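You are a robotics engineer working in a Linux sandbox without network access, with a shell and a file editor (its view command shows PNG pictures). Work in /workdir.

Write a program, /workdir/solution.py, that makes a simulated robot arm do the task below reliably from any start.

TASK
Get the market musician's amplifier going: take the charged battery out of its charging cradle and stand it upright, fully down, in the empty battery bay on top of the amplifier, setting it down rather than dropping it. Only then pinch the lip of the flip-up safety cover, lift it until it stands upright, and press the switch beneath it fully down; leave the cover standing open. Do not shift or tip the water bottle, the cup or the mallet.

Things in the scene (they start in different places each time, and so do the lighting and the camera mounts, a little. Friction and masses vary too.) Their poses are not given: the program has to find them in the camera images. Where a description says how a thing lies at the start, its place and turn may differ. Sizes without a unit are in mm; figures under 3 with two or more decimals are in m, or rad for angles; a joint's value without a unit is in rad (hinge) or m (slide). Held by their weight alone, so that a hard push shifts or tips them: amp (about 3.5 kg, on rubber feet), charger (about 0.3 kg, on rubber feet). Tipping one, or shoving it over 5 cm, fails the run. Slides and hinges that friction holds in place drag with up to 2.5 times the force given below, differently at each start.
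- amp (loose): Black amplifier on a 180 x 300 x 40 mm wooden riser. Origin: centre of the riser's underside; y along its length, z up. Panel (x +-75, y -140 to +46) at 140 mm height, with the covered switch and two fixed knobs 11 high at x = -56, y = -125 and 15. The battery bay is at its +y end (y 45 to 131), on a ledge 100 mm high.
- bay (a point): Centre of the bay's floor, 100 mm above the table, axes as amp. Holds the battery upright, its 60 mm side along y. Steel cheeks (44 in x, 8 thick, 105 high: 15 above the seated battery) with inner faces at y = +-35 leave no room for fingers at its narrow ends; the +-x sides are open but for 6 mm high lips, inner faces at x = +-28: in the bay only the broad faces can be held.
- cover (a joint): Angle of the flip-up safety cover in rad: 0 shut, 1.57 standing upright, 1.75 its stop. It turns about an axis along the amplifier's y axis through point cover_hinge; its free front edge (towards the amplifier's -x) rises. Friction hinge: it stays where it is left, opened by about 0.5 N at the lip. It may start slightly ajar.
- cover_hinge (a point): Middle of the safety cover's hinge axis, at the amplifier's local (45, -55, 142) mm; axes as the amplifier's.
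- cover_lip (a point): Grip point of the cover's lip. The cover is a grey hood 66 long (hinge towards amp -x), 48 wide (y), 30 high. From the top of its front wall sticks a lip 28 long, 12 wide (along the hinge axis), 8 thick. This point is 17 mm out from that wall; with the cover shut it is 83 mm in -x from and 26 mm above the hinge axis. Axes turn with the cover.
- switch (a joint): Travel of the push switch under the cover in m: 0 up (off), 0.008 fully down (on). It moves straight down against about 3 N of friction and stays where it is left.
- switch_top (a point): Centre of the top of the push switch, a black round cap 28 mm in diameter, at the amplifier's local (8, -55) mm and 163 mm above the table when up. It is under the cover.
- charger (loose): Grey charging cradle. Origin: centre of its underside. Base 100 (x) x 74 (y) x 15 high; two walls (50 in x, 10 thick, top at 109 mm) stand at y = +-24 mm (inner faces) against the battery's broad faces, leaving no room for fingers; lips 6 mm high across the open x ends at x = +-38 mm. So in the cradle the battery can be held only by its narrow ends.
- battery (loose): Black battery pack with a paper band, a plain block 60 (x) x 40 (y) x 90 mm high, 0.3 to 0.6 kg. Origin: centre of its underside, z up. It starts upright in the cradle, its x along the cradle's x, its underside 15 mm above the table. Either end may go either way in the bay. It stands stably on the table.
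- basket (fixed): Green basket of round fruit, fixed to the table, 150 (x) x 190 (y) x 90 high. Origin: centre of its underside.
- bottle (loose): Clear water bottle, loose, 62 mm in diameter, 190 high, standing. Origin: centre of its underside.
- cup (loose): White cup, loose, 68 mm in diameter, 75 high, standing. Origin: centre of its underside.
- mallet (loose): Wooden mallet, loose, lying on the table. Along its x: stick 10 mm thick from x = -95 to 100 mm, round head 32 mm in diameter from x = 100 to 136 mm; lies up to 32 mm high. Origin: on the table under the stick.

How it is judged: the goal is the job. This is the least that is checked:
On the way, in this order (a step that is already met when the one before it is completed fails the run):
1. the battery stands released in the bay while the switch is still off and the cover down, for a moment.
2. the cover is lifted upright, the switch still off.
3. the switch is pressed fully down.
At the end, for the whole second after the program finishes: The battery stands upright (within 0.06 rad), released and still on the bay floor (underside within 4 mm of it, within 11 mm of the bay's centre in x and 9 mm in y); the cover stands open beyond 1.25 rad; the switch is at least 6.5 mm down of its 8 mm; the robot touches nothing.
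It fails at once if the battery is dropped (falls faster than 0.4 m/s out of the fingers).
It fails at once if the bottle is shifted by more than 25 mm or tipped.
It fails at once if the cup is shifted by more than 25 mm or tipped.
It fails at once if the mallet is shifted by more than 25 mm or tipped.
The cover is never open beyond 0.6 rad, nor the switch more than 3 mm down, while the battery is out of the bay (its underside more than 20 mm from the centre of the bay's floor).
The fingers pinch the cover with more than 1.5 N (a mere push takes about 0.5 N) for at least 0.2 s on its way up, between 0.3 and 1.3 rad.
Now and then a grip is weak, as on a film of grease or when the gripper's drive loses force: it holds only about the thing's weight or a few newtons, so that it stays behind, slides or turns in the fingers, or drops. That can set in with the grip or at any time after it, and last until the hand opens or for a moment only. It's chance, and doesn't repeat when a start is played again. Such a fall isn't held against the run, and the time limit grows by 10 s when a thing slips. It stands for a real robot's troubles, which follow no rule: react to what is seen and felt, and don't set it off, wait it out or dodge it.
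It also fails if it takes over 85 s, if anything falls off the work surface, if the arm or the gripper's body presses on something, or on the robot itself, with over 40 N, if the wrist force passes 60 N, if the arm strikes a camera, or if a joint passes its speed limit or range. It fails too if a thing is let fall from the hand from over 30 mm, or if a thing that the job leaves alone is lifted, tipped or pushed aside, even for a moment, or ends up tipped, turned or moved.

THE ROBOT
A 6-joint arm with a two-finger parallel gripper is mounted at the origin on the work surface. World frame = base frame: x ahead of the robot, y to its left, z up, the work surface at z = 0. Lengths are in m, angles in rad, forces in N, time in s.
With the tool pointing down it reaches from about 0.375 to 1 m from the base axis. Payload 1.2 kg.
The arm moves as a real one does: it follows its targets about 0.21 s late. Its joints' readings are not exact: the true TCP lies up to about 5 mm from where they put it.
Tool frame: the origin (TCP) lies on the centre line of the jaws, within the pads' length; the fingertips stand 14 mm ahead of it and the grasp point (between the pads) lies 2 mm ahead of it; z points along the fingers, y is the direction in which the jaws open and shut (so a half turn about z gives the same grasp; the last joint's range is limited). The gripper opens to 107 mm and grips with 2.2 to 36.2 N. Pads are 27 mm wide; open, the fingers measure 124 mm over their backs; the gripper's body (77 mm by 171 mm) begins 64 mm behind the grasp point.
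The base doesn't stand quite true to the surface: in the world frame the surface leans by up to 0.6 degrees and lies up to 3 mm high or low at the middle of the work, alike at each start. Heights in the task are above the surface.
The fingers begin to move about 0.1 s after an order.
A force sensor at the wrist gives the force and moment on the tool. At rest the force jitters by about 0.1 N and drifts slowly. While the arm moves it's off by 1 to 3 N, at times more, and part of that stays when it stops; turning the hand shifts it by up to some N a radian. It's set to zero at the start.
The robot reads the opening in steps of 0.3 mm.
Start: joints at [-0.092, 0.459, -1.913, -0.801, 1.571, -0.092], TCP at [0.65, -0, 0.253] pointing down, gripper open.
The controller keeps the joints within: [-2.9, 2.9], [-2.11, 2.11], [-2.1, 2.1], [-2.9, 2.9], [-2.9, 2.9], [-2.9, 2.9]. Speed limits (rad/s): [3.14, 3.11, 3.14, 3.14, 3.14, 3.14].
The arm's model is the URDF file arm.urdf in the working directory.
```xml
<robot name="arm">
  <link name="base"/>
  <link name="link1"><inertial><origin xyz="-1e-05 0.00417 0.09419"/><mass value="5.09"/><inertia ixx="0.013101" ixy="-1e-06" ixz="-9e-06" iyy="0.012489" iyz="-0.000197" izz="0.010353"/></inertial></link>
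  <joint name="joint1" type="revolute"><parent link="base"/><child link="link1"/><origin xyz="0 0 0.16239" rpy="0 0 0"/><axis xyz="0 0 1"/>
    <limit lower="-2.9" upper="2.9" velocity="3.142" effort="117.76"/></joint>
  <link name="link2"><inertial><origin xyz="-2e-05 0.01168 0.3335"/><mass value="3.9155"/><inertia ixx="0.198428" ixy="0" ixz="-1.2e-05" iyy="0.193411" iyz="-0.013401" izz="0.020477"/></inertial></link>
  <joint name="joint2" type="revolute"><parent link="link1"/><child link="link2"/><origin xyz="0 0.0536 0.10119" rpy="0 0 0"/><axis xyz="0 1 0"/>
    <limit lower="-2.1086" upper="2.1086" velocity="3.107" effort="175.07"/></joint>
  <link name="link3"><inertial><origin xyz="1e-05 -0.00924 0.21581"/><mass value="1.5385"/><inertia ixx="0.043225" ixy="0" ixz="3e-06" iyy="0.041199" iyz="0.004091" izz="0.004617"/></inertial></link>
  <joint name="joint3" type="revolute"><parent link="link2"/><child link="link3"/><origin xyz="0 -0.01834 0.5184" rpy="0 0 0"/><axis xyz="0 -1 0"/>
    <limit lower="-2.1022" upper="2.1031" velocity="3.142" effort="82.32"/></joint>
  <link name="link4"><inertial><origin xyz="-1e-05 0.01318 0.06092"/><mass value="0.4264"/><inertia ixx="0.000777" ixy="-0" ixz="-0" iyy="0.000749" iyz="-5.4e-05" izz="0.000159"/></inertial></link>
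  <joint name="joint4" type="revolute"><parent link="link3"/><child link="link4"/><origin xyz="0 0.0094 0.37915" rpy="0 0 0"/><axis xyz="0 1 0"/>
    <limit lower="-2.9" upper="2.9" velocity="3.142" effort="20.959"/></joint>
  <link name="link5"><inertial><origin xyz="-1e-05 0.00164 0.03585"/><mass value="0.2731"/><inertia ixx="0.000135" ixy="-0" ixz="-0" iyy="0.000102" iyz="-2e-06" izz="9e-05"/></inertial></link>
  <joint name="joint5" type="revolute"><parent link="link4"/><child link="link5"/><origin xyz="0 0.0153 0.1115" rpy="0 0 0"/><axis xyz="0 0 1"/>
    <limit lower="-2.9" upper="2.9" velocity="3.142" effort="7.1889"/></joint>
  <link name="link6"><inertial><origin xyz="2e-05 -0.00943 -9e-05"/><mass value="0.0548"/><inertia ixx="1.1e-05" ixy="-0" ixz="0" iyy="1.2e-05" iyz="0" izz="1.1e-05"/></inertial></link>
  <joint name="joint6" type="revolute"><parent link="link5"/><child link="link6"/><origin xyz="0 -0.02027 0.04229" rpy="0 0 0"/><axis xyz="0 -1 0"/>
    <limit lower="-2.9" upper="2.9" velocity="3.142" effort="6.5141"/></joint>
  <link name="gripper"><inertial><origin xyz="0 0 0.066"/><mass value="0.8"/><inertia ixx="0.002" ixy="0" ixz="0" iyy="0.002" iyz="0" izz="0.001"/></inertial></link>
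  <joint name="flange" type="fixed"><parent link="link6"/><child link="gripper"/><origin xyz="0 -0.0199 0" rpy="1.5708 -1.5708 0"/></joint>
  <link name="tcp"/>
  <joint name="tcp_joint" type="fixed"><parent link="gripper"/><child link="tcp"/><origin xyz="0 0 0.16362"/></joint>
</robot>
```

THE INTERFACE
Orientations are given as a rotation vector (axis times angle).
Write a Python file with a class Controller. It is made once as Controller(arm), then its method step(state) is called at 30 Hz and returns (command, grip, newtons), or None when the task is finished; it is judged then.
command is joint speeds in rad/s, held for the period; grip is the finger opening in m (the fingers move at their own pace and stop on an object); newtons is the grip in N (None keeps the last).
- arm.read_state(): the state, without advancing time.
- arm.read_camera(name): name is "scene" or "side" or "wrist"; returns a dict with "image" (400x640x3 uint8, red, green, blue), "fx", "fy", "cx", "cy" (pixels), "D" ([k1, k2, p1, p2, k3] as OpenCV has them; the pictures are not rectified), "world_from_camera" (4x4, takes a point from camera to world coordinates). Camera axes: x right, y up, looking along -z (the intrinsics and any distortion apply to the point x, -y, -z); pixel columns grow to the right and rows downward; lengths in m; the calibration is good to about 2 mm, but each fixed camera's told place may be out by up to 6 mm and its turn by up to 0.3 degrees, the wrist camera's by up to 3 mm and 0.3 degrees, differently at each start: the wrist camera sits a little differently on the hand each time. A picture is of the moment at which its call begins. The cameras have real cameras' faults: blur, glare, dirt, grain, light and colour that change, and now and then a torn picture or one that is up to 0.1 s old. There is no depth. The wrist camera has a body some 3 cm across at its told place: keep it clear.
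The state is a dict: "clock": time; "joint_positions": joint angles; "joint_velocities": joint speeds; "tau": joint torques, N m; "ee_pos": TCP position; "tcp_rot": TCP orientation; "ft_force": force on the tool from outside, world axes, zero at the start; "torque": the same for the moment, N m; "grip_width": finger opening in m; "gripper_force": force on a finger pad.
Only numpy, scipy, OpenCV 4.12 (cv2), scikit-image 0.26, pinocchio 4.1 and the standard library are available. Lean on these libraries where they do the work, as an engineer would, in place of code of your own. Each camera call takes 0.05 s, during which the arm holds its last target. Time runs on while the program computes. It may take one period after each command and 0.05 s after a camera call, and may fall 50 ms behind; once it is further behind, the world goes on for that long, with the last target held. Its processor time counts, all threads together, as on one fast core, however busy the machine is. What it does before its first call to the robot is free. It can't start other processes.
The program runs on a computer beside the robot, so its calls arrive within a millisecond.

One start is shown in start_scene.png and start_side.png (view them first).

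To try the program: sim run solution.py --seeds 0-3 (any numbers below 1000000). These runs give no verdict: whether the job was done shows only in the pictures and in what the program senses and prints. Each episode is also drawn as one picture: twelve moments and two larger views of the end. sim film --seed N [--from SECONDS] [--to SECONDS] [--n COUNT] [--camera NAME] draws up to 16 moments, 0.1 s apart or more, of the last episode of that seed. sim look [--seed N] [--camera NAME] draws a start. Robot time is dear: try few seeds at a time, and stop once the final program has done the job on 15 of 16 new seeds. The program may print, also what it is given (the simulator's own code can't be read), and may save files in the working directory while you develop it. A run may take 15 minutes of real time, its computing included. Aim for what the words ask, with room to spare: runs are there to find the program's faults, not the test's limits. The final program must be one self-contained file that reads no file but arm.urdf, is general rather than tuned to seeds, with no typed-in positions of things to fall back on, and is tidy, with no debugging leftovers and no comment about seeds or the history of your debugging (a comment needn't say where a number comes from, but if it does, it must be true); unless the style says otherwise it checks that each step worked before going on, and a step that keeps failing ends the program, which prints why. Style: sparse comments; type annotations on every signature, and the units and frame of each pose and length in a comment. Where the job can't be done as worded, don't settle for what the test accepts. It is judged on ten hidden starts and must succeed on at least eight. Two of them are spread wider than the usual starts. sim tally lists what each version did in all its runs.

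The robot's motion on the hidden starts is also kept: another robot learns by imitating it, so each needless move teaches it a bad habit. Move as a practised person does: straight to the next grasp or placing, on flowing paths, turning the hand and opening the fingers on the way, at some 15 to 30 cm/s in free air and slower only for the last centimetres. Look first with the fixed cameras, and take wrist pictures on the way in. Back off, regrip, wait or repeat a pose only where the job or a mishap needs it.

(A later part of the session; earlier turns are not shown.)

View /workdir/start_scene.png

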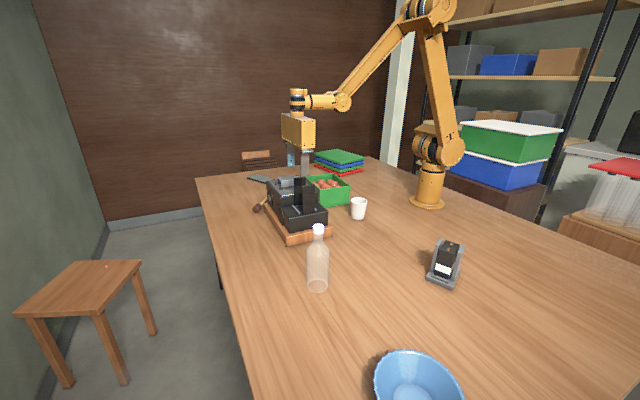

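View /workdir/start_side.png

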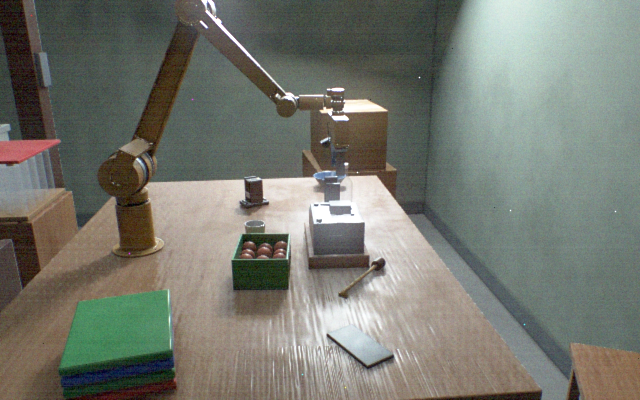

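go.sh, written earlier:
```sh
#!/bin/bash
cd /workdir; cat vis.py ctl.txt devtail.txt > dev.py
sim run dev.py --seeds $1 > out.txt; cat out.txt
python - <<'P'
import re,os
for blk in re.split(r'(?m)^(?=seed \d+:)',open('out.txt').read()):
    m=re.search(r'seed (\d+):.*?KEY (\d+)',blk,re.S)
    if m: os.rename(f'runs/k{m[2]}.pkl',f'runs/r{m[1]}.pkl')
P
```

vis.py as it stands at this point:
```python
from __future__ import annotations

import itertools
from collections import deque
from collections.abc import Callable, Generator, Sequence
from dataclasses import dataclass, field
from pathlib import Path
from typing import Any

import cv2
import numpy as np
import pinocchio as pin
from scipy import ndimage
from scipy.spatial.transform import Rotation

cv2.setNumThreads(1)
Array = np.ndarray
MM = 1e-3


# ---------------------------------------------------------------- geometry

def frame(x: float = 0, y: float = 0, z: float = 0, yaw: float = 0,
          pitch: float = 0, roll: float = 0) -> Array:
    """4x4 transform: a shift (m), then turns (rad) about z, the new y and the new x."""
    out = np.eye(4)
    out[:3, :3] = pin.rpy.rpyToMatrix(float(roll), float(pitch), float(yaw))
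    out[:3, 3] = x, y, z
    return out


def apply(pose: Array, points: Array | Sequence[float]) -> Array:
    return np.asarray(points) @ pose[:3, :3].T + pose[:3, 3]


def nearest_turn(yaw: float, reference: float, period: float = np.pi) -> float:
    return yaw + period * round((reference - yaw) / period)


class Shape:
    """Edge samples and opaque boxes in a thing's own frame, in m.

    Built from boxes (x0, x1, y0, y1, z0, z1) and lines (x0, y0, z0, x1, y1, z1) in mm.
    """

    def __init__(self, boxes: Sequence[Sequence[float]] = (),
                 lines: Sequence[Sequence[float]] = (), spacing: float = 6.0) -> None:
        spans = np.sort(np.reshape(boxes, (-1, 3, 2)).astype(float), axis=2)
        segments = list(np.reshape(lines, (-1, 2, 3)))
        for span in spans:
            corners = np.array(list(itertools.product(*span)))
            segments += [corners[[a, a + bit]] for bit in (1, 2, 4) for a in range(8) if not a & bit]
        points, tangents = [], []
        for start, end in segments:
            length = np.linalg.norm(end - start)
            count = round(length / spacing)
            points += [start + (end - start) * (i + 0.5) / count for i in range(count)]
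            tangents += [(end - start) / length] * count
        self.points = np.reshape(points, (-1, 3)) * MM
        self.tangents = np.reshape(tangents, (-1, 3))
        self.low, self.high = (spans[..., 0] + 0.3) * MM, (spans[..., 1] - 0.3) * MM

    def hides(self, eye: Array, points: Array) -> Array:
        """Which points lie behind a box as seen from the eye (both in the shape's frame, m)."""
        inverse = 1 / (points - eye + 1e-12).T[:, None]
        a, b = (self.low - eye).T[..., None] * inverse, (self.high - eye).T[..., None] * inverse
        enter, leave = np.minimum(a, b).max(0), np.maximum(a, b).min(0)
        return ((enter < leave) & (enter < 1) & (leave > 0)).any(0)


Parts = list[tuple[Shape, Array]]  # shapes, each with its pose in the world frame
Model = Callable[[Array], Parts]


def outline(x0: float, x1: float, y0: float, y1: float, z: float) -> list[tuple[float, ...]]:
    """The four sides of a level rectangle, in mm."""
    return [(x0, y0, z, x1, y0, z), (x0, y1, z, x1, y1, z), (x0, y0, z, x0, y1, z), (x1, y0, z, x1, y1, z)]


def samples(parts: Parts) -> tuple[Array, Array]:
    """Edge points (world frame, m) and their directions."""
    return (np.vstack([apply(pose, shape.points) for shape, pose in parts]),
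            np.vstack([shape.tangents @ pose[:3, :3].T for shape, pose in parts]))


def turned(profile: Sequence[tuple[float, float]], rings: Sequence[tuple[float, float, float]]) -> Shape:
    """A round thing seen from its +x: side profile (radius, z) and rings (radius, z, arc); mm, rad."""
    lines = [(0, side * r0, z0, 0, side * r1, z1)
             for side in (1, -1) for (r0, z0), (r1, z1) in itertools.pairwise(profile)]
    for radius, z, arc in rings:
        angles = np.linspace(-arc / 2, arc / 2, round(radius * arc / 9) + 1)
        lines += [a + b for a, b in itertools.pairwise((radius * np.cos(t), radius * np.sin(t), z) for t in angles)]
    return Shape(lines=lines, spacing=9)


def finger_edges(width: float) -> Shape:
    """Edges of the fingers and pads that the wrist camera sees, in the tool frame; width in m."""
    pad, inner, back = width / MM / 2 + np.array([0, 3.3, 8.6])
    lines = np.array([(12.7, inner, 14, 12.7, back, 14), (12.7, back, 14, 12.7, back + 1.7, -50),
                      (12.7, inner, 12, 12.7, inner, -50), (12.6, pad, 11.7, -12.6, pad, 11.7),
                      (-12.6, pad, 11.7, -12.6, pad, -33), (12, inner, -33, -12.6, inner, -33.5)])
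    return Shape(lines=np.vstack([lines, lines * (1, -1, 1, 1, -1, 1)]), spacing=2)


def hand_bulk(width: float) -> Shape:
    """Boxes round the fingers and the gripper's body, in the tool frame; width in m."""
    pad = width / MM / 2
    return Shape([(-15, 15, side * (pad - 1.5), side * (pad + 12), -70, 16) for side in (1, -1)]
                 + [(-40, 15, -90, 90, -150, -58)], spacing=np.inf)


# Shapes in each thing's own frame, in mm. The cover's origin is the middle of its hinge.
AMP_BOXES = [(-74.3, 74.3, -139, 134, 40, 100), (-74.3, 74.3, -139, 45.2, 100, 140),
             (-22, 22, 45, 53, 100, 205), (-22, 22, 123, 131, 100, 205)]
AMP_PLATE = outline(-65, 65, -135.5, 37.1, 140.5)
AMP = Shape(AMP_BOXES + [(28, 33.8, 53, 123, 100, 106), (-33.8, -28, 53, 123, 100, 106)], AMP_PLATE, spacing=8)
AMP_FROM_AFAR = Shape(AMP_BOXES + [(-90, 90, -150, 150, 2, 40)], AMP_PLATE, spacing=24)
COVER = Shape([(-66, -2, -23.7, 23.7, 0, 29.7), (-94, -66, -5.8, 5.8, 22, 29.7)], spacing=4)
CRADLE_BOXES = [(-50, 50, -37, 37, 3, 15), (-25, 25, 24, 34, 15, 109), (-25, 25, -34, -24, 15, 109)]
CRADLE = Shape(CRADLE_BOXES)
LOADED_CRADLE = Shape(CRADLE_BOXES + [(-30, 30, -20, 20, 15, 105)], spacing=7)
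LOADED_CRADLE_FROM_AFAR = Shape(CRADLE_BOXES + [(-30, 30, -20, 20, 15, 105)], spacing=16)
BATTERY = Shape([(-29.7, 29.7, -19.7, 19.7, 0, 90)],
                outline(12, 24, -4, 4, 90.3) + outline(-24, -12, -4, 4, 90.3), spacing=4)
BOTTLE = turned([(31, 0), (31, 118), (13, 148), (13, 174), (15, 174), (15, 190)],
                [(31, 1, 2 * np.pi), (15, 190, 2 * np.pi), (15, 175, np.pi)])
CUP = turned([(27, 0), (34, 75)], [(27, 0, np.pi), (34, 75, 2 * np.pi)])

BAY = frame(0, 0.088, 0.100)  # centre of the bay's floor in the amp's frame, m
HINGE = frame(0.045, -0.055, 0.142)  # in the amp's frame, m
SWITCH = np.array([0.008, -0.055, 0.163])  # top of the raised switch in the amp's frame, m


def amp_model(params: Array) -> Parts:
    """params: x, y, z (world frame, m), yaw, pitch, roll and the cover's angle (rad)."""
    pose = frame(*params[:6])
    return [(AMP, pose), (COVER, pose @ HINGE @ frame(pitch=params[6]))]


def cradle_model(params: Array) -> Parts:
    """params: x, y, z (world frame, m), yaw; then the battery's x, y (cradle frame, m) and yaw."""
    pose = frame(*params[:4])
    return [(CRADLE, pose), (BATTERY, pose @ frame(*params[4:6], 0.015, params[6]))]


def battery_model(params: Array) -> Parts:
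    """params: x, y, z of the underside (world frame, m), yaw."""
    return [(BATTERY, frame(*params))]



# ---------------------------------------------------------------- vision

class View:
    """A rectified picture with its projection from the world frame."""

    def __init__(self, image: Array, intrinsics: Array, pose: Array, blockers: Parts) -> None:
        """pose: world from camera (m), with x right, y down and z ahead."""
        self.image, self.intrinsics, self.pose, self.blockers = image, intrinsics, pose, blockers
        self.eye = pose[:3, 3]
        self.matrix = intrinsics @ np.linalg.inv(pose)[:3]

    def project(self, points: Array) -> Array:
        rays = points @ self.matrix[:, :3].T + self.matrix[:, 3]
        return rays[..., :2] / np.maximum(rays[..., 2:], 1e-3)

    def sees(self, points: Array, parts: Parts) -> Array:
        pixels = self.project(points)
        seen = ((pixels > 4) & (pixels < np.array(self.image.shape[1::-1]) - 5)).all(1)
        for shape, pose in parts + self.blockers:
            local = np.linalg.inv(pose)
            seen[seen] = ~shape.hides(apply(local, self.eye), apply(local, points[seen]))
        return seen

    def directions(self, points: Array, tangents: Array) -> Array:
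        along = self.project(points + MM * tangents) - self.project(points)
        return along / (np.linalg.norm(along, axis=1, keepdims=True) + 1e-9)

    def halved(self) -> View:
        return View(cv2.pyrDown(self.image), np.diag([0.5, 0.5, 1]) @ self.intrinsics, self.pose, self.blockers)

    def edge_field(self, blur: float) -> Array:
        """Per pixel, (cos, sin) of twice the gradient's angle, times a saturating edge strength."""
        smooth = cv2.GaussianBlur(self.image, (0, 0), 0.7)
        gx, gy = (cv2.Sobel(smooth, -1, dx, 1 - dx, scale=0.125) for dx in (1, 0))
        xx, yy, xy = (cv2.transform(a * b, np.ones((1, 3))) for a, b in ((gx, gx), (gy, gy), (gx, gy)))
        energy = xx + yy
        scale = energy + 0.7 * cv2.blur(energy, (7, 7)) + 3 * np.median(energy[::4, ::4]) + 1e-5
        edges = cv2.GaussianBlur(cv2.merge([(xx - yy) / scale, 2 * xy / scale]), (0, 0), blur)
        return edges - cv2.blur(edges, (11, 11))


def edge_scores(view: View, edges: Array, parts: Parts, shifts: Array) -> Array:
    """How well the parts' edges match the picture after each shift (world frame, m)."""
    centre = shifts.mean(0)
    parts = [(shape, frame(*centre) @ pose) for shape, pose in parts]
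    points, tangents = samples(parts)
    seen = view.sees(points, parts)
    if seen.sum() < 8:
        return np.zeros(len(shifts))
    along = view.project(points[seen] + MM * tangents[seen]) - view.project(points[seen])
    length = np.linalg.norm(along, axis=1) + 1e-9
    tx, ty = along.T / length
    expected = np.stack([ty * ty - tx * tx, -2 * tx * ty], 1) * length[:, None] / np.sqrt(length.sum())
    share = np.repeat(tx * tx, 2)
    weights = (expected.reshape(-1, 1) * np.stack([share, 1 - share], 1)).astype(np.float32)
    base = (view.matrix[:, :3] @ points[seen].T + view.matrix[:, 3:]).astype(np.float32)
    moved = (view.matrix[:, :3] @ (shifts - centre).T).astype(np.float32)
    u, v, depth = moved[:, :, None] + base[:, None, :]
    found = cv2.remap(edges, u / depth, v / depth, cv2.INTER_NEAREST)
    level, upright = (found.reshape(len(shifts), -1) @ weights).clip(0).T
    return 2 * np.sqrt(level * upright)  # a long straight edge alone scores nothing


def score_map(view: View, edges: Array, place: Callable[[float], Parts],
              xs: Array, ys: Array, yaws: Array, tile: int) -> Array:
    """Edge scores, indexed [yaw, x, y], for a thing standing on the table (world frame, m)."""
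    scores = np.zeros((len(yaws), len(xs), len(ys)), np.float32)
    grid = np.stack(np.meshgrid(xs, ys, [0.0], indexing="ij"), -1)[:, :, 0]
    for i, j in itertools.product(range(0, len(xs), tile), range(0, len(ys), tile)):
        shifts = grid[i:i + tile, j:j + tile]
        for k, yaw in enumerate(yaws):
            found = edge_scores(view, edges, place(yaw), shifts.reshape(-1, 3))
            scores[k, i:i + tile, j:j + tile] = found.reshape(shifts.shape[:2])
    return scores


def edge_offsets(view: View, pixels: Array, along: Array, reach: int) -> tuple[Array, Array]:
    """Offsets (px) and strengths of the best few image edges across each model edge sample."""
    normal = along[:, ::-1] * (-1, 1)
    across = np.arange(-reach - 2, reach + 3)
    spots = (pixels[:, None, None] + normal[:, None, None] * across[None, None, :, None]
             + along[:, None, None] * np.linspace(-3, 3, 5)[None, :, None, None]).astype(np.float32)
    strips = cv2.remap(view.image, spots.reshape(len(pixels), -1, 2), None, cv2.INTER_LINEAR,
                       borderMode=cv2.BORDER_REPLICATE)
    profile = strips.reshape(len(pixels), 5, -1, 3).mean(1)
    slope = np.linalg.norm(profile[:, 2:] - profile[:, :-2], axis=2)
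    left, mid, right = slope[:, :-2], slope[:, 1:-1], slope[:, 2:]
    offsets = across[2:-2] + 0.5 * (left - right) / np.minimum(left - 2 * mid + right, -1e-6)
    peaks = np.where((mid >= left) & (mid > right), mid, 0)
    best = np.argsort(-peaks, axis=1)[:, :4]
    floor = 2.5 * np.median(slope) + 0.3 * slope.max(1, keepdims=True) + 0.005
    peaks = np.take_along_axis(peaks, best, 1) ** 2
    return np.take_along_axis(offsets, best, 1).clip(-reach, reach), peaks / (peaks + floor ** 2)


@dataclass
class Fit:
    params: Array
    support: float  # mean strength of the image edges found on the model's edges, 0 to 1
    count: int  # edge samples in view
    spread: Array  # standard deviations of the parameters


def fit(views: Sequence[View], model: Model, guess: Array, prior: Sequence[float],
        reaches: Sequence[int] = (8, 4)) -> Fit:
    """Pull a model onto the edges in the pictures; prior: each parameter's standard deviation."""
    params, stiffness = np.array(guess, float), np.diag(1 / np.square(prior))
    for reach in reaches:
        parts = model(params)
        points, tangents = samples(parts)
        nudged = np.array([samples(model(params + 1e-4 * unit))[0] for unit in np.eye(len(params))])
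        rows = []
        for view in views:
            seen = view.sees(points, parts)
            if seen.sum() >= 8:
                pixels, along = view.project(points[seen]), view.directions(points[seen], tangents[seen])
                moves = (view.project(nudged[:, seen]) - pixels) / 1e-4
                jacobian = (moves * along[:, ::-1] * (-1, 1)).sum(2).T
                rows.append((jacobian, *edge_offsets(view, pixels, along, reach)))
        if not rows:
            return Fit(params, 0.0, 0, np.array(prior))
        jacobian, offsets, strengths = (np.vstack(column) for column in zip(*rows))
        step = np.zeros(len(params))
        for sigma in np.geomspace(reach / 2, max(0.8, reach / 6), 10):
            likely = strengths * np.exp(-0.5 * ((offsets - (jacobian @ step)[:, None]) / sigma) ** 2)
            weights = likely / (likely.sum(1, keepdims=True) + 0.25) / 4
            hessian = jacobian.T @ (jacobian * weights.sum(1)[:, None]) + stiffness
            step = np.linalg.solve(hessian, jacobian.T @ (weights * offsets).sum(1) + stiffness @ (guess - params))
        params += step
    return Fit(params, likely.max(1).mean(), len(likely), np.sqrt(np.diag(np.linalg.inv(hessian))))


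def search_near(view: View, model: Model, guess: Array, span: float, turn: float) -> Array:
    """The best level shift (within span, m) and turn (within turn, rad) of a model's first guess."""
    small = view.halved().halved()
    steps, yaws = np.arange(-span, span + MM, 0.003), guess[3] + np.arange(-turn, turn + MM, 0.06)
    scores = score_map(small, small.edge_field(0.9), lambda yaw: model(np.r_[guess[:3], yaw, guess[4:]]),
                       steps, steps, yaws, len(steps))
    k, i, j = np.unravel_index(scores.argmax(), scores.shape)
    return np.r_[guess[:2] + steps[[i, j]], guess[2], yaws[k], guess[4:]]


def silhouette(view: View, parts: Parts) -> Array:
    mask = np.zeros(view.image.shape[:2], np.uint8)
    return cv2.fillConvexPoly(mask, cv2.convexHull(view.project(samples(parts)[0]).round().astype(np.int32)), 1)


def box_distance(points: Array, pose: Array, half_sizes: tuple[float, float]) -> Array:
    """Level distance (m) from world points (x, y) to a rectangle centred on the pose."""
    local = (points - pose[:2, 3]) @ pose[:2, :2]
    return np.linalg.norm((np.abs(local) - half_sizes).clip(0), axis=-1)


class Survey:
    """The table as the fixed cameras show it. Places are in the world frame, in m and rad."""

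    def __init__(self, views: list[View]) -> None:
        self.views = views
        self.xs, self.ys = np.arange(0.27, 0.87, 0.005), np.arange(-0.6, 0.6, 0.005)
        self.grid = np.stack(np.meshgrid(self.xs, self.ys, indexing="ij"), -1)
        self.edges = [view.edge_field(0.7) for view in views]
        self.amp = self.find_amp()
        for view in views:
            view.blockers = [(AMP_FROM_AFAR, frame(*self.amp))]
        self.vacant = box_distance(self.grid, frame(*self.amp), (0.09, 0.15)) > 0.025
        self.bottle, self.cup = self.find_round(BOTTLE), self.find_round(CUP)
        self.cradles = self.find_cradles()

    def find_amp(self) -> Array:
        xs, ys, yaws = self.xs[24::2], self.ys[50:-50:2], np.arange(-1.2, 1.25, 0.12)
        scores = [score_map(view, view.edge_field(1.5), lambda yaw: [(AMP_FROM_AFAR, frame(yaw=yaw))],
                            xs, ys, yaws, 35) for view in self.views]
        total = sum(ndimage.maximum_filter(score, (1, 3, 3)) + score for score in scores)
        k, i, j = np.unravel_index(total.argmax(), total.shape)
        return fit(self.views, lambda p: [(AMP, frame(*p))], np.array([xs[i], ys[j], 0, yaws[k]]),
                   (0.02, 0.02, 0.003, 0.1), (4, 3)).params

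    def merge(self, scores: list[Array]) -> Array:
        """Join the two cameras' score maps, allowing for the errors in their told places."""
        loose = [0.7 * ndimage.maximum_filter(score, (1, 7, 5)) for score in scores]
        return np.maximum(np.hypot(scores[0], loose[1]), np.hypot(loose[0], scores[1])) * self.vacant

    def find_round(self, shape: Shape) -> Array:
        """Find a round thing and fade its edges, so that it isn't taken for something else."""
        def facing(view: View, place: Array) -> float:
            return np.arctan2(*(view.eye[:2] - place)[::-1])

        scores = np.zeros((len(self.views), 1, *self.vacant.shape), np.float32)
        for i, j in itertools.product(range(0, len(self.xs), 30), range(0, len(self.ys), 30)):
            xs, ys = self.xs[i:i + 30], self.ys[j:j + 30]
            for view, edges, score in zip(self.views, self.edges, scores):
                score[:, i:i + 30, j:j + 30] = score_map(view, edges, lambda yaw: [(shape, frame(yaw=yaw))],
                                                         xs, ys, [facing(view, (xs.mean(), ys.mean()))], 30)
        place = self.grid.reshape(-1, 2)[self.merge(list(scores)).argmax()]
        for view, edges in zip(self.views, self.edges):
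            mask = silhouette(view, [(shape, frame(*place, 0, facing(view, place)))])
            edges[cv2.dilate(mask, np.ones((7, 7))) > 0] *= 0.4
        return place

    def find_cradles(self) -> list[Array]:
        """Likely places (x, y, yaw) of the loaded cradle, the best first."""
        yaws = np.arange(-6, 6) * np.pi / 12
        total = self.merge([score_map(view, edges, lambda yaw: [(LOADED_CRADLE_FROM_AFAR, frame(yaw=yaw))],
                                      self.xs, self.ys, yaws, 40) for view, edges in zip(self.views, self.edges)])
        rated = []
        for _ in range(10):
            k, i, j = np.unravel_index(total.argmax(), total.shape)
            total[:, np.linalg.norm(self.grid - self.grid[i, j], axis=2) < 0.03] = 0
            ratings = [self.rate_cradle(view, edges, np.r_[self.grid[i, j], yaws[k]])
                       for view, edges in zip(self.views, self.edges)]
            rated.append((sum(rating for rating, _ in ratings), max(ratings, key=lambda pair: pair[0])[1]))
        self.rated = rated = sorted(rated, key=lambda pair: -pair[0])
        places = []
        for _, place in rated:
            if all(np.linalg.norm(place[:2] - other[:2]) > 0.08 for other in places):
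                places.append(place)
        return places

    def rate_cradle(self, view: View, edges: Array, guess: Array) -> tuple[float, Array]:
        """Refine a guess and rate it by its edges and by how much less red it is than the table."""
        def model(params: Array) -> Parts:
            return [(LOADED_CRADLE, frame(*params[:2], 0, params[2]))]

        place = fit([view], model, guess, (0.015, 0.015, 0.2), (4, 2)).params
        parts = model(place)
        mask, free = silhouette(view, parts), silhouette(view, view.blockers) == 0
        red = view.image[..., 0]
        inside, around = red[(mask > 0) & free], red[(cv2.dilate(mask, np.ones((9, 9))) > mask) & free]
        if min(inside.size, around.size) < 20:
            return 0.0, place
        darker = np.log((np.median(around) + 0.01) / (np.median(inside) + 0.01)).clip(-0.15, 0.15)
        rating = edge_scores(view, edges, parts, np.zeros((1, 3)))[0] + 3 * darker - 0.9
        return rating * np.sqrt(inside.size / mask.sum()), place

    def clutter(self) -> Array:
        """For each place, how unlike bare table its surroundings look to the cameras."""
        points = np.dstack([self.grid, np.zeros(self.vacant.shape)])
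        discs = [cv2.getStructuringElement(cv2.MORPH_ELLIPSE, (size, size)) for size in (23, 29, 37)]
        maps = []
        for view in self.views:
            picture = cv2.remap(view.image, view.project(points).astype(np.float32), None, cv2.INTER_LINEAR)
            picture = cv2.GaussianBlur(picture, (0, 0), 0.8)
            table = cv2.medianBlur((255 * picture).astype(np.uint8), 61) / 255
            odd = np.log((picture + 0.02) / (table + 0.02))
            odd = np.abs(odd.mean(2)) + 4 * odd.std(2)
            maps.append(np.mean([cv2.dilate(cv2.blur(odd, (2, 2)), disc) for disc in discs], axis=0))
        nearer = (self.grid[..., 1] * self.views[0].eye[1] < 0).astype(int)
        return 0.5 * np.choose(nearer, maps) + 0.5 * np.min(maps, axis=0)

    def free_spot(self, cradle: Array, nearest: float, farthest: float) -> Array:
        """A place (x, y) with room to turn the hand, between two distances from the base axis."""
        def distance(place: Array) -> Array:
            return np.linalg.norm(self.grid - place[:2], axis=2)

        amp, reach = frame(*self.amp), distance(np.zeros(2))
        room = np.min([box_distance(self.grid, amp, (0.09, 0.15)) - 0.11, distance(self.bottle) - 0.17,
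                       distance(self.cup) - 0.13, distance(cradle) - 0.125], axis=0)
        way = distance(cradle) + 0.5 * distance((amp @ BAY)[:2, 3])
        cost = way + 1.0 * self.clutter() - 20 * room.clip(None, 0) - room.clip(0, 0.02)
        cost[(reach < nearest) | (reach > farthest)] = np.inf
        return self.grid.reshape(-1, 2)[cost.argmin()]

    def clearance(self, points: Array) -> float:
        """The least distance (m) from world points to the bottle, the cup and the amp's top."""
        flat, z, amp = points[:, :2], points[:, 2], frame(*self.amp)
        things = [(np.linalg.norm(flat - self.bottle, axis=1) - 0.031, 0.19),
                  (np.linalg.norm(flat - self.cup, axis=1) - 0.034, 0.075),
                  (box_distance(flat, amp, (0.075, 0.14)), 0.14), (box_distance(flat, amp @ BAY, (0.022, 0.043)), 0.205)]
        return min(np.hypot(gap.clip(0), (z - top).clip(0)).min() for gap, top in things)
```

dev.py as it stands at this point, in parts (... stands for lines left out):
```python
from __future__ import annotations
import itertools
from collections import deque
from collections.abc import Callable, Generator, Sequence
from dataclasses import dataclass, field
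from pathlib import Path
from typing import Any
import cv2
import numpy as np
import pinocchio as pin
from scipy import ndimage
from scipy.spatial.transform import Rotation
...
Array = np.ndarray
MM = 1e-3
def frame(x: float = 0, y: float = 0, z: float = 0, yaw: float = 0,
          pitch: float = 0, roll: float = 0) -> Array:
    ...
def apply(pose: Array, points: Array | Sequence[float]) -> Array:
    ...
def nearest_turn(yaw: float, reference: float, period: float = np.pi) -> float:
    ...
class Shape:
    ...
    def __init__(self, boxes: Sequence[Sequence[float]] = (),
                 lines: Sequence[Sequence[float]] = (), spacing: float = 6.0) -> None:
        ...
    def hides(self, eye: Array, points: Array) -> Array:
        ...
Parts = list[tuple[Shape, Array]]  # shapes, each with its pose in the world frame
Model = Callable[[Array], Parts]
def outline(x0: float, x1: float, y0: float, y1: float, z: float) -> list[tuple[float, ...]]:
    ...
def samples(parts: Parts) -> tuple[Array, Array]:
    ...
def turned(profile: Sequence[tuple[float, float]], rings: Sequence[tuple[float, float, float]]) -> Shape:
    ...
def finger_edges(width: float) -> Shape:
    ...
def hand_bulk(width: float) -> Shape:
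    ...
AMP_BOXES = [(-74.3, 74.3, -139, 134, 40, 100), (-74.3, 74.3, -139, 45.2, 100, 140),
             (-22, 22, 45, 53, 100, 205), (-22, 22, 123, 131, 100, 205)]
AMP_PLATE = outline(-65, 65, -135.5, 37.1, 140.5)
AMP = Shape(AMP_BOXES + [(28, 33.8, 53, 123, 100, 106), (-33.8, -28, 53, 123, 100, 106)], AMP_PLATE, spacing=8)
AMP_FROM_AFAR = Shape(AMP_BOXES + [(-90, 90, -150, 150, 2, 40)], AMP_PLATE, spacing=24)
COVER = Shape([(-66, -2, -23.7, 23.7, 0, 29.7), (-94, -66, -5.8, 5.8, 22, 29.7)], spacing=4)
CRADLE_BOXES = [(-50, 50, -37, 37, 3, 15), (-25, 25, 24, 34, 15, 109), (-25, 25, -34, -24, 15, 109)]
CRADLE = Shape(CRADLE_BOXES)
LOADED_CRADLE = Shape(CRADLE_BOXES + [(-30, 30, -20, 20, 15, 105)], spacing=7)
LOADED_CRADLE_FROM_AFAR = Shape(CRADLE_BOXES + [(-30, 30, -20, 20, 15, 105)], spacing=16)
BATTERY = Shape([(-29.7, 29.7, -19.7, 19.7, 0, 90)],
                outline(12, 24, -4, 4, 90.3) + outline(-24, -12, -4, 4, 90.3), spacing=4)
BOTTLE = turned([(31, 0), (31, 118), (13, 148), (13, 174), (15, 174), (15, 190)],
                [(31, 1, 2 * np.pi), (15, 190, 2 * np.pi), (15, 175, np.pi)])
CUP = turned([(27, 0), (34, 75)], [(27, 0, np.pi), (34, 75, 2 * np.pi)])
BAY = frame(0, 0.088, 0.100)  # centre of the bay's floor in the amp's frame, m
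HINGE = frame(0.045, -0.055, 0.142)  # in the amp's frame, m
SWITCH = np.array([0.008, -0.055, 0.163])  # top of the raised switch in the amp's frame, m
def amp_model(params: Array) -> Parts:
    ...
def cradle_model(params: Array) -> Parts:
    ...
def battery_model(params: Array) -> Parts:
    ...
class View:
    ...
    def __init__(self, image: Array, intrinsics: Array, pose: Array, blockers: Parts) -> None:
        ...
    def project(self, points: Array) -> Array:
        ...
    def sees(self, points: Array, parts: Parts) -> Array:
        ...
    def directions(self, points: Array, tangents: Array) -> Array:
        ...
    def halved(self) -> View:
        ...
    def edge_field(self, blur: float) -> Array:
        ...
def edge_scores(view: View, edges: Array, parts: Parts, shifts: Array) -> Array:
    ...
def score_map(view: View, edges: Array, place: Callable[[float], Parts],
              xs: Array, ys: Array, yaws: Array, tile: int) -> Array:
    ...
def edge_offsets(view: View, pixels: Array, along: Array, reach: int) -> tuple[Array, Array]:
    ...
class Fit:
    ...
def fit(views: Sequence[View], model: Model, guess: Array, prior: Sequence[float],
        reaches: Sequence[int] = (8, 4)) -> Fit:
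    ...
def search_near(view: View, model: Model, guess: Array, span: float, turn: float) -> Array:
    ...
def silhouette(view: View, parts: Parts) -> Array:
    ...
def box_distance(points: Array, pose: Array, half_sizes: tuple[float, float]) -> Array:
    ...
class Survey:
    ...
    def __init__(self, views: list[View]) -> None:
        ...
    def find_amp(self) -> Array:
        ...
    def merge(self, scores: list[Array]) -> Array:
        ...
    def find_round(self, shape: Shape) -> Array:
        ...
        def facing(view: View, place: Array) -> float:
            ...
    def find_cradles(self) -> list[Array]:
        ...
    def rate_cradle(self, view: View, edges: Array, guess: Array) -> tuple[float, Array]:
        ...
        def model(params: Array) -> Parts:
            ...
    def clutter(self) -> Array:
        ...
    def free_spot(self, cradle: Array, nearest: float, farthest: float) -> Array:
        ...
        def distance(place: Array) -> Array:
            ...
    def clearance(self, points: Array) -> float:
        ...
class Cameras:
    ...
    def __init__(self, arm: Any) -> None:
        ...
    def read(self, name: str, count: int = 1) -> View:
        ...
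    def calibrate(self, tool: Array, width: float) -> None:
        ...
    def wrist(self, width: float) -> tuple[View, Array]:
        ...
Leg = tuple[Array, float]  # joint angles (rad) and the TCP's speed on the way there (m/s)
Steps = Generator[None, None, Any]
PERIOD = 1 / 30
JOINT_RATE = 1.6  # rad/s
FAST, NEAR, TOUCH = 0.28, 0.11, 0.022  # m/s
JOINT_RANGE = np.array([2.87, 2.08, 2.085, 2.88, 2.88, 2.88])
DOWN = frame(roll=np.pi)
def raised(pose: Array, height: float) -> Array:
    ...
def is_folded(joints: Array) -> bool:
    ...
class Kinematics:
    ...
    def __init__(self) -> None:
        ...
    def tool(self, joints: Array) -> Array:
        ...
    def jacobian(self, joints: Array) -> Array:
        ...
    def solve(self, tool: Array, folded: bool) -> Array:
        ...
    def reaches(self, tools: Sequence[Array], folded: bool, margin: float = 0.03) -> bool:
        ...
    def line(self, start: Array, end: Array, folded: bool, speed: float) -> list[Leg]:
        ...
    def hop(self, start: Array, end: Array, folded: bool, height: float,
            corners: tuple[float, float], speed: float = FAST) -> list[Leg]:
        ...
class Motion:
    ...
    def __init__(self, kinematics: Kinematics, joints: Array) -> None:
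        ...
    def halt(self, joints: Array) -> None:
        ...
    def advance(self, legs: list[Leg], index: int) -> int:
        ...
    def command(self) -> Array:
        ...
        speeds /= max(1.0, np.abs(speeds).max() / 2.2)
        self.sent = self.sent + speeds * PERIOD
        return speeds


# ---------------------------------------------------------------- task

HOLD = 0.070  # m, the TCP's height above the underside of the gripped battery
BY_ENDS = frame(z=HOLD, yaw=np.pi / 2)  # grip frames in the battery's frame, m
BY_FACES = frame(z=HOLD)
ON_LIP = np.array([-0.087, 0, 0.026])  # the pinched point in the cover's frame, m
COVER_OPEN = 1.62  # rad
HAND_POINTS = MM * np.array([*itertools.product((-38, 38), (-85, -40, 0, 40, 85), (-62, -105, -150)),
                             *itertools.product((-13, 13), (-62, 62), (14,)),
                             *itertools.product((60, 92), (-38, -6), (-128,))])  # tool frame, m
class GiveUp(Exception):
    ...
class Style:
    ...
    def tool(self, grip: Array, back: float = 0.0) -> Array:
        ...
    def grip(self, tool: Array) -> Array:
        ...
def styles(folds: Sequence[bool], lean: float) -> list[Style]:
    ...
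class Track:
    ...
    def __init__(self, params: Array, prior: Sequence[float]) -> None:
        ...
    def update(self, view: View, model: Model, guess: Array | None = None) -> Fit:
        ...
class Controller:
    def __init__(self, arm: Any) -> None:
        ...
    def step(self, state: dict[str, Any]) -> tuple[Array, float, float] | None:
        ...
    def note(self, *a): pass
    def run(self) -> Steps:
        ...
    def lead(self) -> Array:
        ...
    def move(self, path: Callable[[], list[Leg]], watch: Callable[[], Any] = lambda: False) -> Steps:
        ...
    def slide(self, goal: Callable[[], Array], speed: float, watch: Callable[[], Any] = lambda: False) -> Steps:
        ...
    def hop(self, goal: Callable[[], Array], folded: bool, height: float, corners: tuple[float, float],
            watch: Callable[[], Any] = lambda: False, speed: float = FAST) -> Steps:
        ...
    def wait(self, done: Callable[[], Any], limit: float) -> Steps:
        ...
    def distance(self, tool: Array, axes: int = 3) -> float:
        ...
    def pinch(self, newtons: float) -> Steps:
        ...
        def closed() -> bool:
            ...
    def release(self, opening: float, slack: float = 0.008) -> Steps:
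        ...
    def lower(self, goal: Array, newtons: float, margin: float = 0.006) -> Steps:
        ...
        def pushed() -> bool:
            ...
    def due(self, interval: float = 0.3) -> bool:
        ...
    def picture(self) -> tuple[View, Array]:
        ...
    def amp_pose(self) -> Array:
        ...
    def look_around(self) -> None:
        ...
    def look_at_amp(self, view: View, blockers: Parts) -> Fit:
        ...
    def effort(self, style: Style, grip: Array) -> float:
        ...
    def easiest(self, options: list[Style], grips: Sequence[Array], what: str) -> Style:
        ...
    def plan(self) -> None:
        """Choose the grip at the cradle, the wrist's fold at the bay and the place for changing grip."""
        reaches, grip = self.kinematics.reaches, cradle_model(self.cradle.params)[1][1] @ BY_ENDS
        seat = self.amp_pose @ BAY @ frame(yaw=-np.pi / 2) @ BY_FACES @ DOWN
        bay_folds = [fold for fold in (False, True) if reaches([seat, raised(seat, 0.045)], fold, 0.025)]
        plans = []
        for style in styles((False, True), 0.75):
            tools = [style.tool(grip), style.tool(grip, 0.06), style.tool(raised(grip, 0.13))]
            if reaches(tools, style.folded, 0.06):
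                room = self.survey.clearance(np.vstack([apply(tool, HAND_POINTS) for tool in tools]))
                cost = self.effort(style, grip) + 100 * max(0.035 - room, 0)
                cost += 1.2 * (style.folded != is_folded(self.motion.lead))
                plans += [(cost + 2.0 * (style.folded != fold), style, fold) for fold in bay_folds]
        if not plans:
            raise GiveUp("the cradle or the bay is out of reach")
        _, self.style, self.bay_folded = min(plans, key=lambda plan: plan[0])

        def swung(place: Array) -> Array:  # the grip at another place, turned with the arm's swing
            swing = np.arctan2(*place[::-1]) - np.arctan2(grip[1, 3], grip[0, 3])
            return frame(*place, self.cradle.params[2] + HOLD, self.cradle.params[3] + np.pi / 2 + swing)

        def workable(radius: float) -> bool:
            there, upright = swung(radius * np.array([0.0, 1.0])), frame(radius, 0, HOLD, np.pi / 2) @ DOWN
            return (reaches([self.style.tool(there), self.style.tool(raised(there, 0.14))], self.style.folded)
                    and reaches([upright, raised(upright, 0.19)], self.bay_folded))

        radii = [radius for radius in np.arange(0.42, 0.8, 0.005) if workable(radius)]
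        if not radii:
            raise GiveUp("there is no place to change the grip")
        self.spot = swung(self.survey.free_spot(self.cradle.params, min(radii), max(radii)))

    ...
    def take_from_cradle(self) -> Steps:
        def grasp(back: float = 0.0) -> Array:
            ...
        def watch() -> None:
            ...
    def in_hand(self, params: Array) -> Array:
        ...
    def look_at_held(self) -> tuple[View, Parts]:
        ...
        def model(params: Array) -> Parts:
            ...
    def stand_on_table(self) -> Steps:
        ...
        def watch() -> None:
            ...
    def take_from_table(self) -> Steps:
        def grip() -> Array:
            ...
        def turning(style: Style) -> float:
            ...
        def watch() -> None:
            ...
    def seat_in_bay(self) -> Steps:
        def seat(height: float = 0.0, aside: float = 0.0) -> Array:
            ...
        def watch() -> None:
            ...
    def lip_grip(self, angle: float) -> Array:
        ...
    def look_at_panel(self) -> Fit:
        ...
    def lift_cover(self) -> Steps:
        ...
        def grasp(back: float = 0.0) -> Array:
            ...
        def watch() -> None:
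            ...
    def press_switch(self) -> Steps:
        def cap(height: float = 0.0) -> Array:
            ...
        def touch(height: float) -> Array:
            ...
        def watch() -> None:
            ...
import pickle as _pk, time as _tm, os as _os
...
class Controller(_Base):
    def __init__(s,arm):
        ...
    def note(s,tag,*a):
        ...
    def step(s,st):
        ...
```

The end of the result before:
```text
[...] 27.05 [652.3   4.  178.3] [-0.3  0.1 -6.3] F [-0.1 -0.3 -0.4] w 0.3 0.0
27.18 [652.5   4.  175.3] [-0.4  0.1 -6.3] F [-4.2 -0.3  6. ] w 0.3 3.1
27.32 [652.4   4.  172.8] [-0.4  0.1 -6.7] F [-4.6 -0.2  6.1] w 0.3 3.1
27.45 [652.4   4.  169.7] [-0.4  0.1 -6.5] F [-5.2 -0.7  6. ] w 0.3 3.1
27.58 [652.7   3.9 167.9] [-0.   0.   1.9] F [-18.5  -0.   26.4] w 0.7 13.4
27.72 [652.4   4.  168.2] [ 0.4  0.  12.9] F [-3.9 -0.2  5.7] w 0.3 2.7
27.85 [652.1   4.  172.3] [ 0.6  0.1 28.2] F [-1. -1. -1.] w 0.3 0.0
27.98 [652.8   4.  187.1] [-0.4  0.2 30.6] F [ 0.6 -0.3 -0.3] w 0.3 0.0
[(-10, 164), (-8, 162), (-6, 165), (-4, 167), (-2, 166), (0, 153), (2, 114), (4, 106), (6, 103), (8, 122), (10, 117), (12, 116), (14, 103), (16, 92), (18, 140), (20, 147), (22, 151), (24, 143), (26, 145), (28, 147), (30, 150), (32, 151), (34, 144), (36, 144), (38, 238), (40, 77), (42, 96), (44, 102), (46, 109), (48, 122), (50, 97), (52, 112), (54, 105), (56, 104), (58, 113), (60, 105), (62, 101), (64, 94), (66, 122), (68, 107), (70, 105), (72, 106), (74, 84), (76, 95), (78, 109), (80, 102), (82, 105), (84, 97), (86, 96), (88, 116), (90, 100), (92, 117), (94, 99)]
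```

```bash
cd /workdir; python - <<'E'
s=open('vis.py').read()
s=s.replace('''outline(-24, -12, -4, 4, 90.3), spacing=4)''','''outline(-24, -12, -4, 4, 90.3)  # contacts
                + outline(-30.3, 30.3, -20.3, 20.3, 18) + outline(-30.3, 30.3, -20.3, 20.3, 38), spacing=4)  # band''')
s=s.replace('''    def free_spot(self, cradle: Array, nearest: float, farthest: float) -> Array:
        """A place (x, y) with room to turn the hand, between two distances from the base axis."""''','''    def free_spots(self, cradle: Array, nearest: float, farthest: float) -> Array:
        """Places (x, y) with room to turn the hand, between two distances from the base axis; best first."""''')
s=s.replace("return self.grid.reshape(-1, 2)[cost.argmin()]","return self.grid[::2, ::2].reshape(-1, 2)[cost[::2, ::2].argsort(None)[:300]]")
s=s.replace('''    def clearance(self, points: Array) -> float:
        """The least distance (m) from world points to the bottle, the cup and the amp's top."""''','''    def clearance(self, points: Array, cradle: Array | None = None) -> float:
        """The least distance (m) from world points to the bottle, the cup, the amp and a given cradle."""''')
s=s.replace('''        return min(np.hypot(gap.clip(0)''','''        if cradle is not None:
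            things.append((box_distance(flat, frame(*cradle[:4]), (0.025, 0.034)), 0.109))
        return min(np.hypot(gap.clip(0)''')
open('vis.py','w').write(s)
s=open('task.txt').read()
s=s.replace('''        self.spot = swung(self.survey.free_spot(self.cradle.params, min(radii), max(radii)))
''','''
        def roomy(place: Array) -> bool:
            points = apply(self.style.tool(swung(place)), HAND_POINTS)
            return self.survey.clearance(points, self.cradle.params) > 0.025

        spots = self.survey.free_spots(self.cradle.params, min(radii), max(radii))
        self.spot = swung(next(filter(roomy, spots), spots[0]))
''')
s=s.replace("styles((False, True), 0.75)","styles((False, True), 0.9)").replace("style.folded, 0.06):","style.folded, 0.05):")
s=s.replace("HOLD = 0.070","HOLD = 0.068")
open('task.txt','w').write(s)
E
./go.sh 2-9 | cut -c1-260
```

```text
seed 2: ran (25.33 s, 1.15 s of it while the program computed)
  peaks (forces smoothed over 0.04 s; joint_speed as a share of its limit): {'wrist_N': 29.45, 'joint_speed': 0.51}
  printed:
    0.00 survey [-0.002   0.0002  0.0007] [ 0.6597  0.058  -0.002  -0.2574  0.0007 -0.0039  0.0905] [ 0.4574 -0.3237 -0.002  -0.3354  0.      0.      0.    ] Style(folded=False, lean=np.float64(-0.8500000000000001), turn=3.141592653589793) False [ 0.45 -0.46]
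    5.57 pinched 0.0598 35.9486
    8.00 lower True 0.0036
    9.97 pinched 0.0399 35.9869
    15.82 lower True 0.0002
    16.02 cover Style(folded=np.False_, lean=np.float64(0.1), turn=0)
    19.17 pinched 0.0121 5.0019
    20.97 top 0.0121 5.0103
    21.17 switch Style(folded=np.False_, lean=np.float64(0.0), turn=0)
    23.22 lower True 0.0002
    KEY 369079786 end 23.98
seed 3: ran (25.14 s, 1.18 s of it while the program computed)
  peaks (forces smoothed over 0.04 s; joint_speed as a share of its limit): {'wrist_N': 15.74, 'joint_speed': 0.51}
  printed:
    0.00 survey [ 0.0005 -0.0001 -0.0008] [ 0.6155 -0.111  -0.0006  0.0442  0.0007 -0.0001  0.1786] [ 0.5377 -0.4281 -0.0006 -0.1759  0.      0.      0.    ] Style(folded=True, lean=np.float64(0.2), turn=0) True [ 0.39 -0.36]
    6.41 pinched 0.0598 35.9863
    9.01 lower True 0.0025
    11.21 pinched 0.0399 35.9557
    16.02 lower True 0.0007
    16.23 cover Style(folded=np.True_, lean=np.float64(-0.2), turn=3.141592653589793)
    18.96 pinched 0.0121 5.0
    20.69 top 0.0121 5.0015
    20.89 switch Style(folded=np.True_, lean=np.float64(0.0), turn=3.141592653589793)
    22.98 lower True -0.0001
    KEY 858861751 end 23.74
seed 4: ran (24.26 s, 0.97 s of it while the program computed)
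  peaks (forces smoothed over 0.04 s; joint_speed as a share of its limit): {'wrist_N': 27.81, 'joint_speed': 0.51}
  printed:
    0.00 survey [ 0.001  -0.0001  0.0027] [ 0.6664 -0.0673 -0.0005 -0.2558  0.0013 -0.003   0.069 ] [ 0.6128 -0.3439 -0.0005 -0.1441  0.      0.      0.    ] Style(folded=False, lean=np.float64(0.0), turn=3.141592653589793) False [ 0.64 -0.47]
    4.81 pinched 0.0598 35.9737
    7.41 lower True -0.0
    9.54 pinched 0.0399 35.9791
    14.81 lower True 0.0007
    15.01 cover Style(folded=np.False_, lean=np.float64(0.0), turn=0)
    18.16 pinched 0.0121 4.9979
    19.93 top 0.0121 5.0049
    20.12 switch Style(folded=np.False_, lean=np.float64(0.0), turn=0)
    22.18 lower True 0.0001
    KEY 326659677 end 22.91
seed 5: ran (24.99 s, 0.88 s of it while the program computed)
  peaks (forces smoothed over 0.04 s; joint_speed as a share of its limit): {'wrist_N': 17.31, 'joint_speed': 0.51}
  printed:
    0.00 survey [0.0023 0.0005 0.0019] [ 0.5808  0.0787 -0.0011 -0.1405  0.0014 -0.0019  0.2022] [ 0.4056  0.4018 -0.0011 -0.4818  0.      0.      0.    ] Style(folded=True, lean=np.float64(0.0), turn=3.141592653589793) True [0.4  0.23]
    6.41 pinched 0.0598 35.9783
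    9.16 lower True 0.0017
    11.29 pinched 0.0399 35.87
    15.36 lower True -0.0011
    15.56 cover Style(folded=np.True_, lean=np.float64(-0.05), turn=3.141592653589793)
    18.73 pinched 0.0121 4.9998
    20.59 top 0.0121 5.0026
    20.79 switch Style(folded=np.True_, lean=np.float64(0.0), turn=3.141592653589793)
    22.88 lower True -0.0004
    KEY 695192662 end 23.64
seed 6: ran (23.18 s, 0.95 s of it while the program computed)
  peaks (forces smoothed over 0.04 s; joint_speed as a share of its limit): {'wrist_N': 29.03, 'joint_speed': 0.51}
  printed:
    0.00 survey [ 0.0002  0.0008 -0.0017] [ 0.6139 -0.0607 -0.0012 -0.085   0.0029 -0.0007  0.1709] [ 0.6466  0.2972 -0.0012 -0.0096  0.      0.      0.    ] Style(folded=False, lean=np.float64(-0.2), turn=0) False [0.77 0.19]
    4.55 pinched 0.0598 35.9636
    7.43 lower True -0.0016
    9.60 pinched 0.0399 35.9839
    13.73 lower True 0.0
    13.93 cover Style(folded=np.False_, lean=np.float64(0.2), turn=0)
    17.05 pinched 0.0121 4.9966
    18.78 top 0.0121 5.0048
    18.98 switch Style(folded=np.False_, lean=np.float64(0.0), turn=0)
    21.07 lower True -0.0001
    KEY 817385921 end 21.83
seed 7: ran (25.07 s, 0.95 s of it while the program computed)
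  peaks (forces smoothed over 0.04 s; joint_speed as a share of its limit): {'wrist_N': 27.5, 'joint_speed': 0.51}
  printed:
    0.00 survey [ 0.0003 -0.0009 -0.0003] [ 0.6699  0.0097 -0.001  -0.1696  0.003  -0.0012  0.1239] [ 0.4299 -0.3736 -0.001  -0.1183  0.      0.      0.    ] Style(folded=False, lean=np.float64(-0.5), turn=3.141592653589793) False [ 0.57 -0.43]
    5.33 pinched 0.0598 35.9747
    7.90 lower True 0.002
    10.13 pinched 0.0399 35.9953
    15.72 lower True 0.0003
    15.92 cover Style(folded=np.False_, lean=np.float64(0.0), turn=0)
    19.07 pinched 0.0121 4.9985
    20.77 top 0.0121 5.0068
    20.97 switch Style(folded=np.False_, lean=np.float64(0.0), turn=0)
    22.98 lower True 0.0002
    KEY 929756482 end 23.72
seed 8: ran (24.72 s, 0.85 s of it while the program computed)
  peaks (forces smoothed over 0.04 s; joint_speed as a share of its limit): {'wrist_N': 16.91, 'joint_speed': 0.51}
  printed:
    0.00 survey [-0.0005 -0.0012 -0.0004] [ 0.5273  0.1621 -0.0056  0.16    0.0001  0.0015  0.1359] [ 0.5145  0.3858 -0.0056  0.2214  0.      0.      0.    ] Style(folded=True, lean=np.float64(0.0), turn=0) True [0.38 0.47]
    6.45 pinched 0.0598 35.9184
    8.98 lower True 0.0034
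    11.12 pinched 0.0402 35.4222
    15.55 lower True -0.0
    15.75 cover Style(folded=np.True_, lean=np.float64(0.0), turn=3.141592653589793)
    18.58 pinched 0.0121 4.9998
    20.38 top 0.0121 5.002
    20.58 switch Style(folded=np.True_, lean=np.float64(0.0), turn=3.141592653589793)
    22.60 lower True 0.0
    KEY 432684379 end 23.37
seed 9: ran (23.53 s, 1.07 s of it while the program computed)
  peaks (forces smoothed over 0.04 s; joint_speed as a share of its limit): {'wrist_N': 28.43, 'joint_speed': 0.51}
  printed:
    0.00 survey [ 0.0003  0.0011 -0.0003] [ 0.6714  0.0457 -0.0011 -0.2703 -0.0003 -0.0026  0.1488] [ 0.4141  0.2792 -0.0011 -0.6695  0.      0.      0.    ] Style(folded=False, lean=np.float64(0.65), turn=0) False [0.57 0.32]
    5.18 pinched 0.0598 35.9531
    7.92 lower True -0.0004
    9.98 pinched 0.0399 35.9797
    14.15 lower True -0.0002
    14.35 cover Style(folded=np.False_, lean=np.float64(0.05), turn=0)
    17.47 pinched 0.0121 5.0003
    19.17 top 0.0121 5.0091
    19.37 switch Style(folded=np.False_, lean=np.float64(0.0), turn=0)
    21.42 lower True 0.0002
    KEY 517697017 end 22.18
seed 2 drawn, picture: /workdir/pics/film_53_2.png
seed 3 drawn, picture: /workdir/pics/film_53_3.png
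seed 4 drawn, picture: /workdir/pics/film_53_4.png
seed 5 drawn, picture: /workdir/pics/film_53_5.png
seed 6 drawn, picture: /workdir/pics/film_53_6.png
seed 7 drawn, picture: /workdir/pics/film_53_7.png
seed 8 drawn, picture: /workdir/pics/film_53_8.png
seed 9 drawn, picture: /workdir/pics/film_53_9.png
8 run
```

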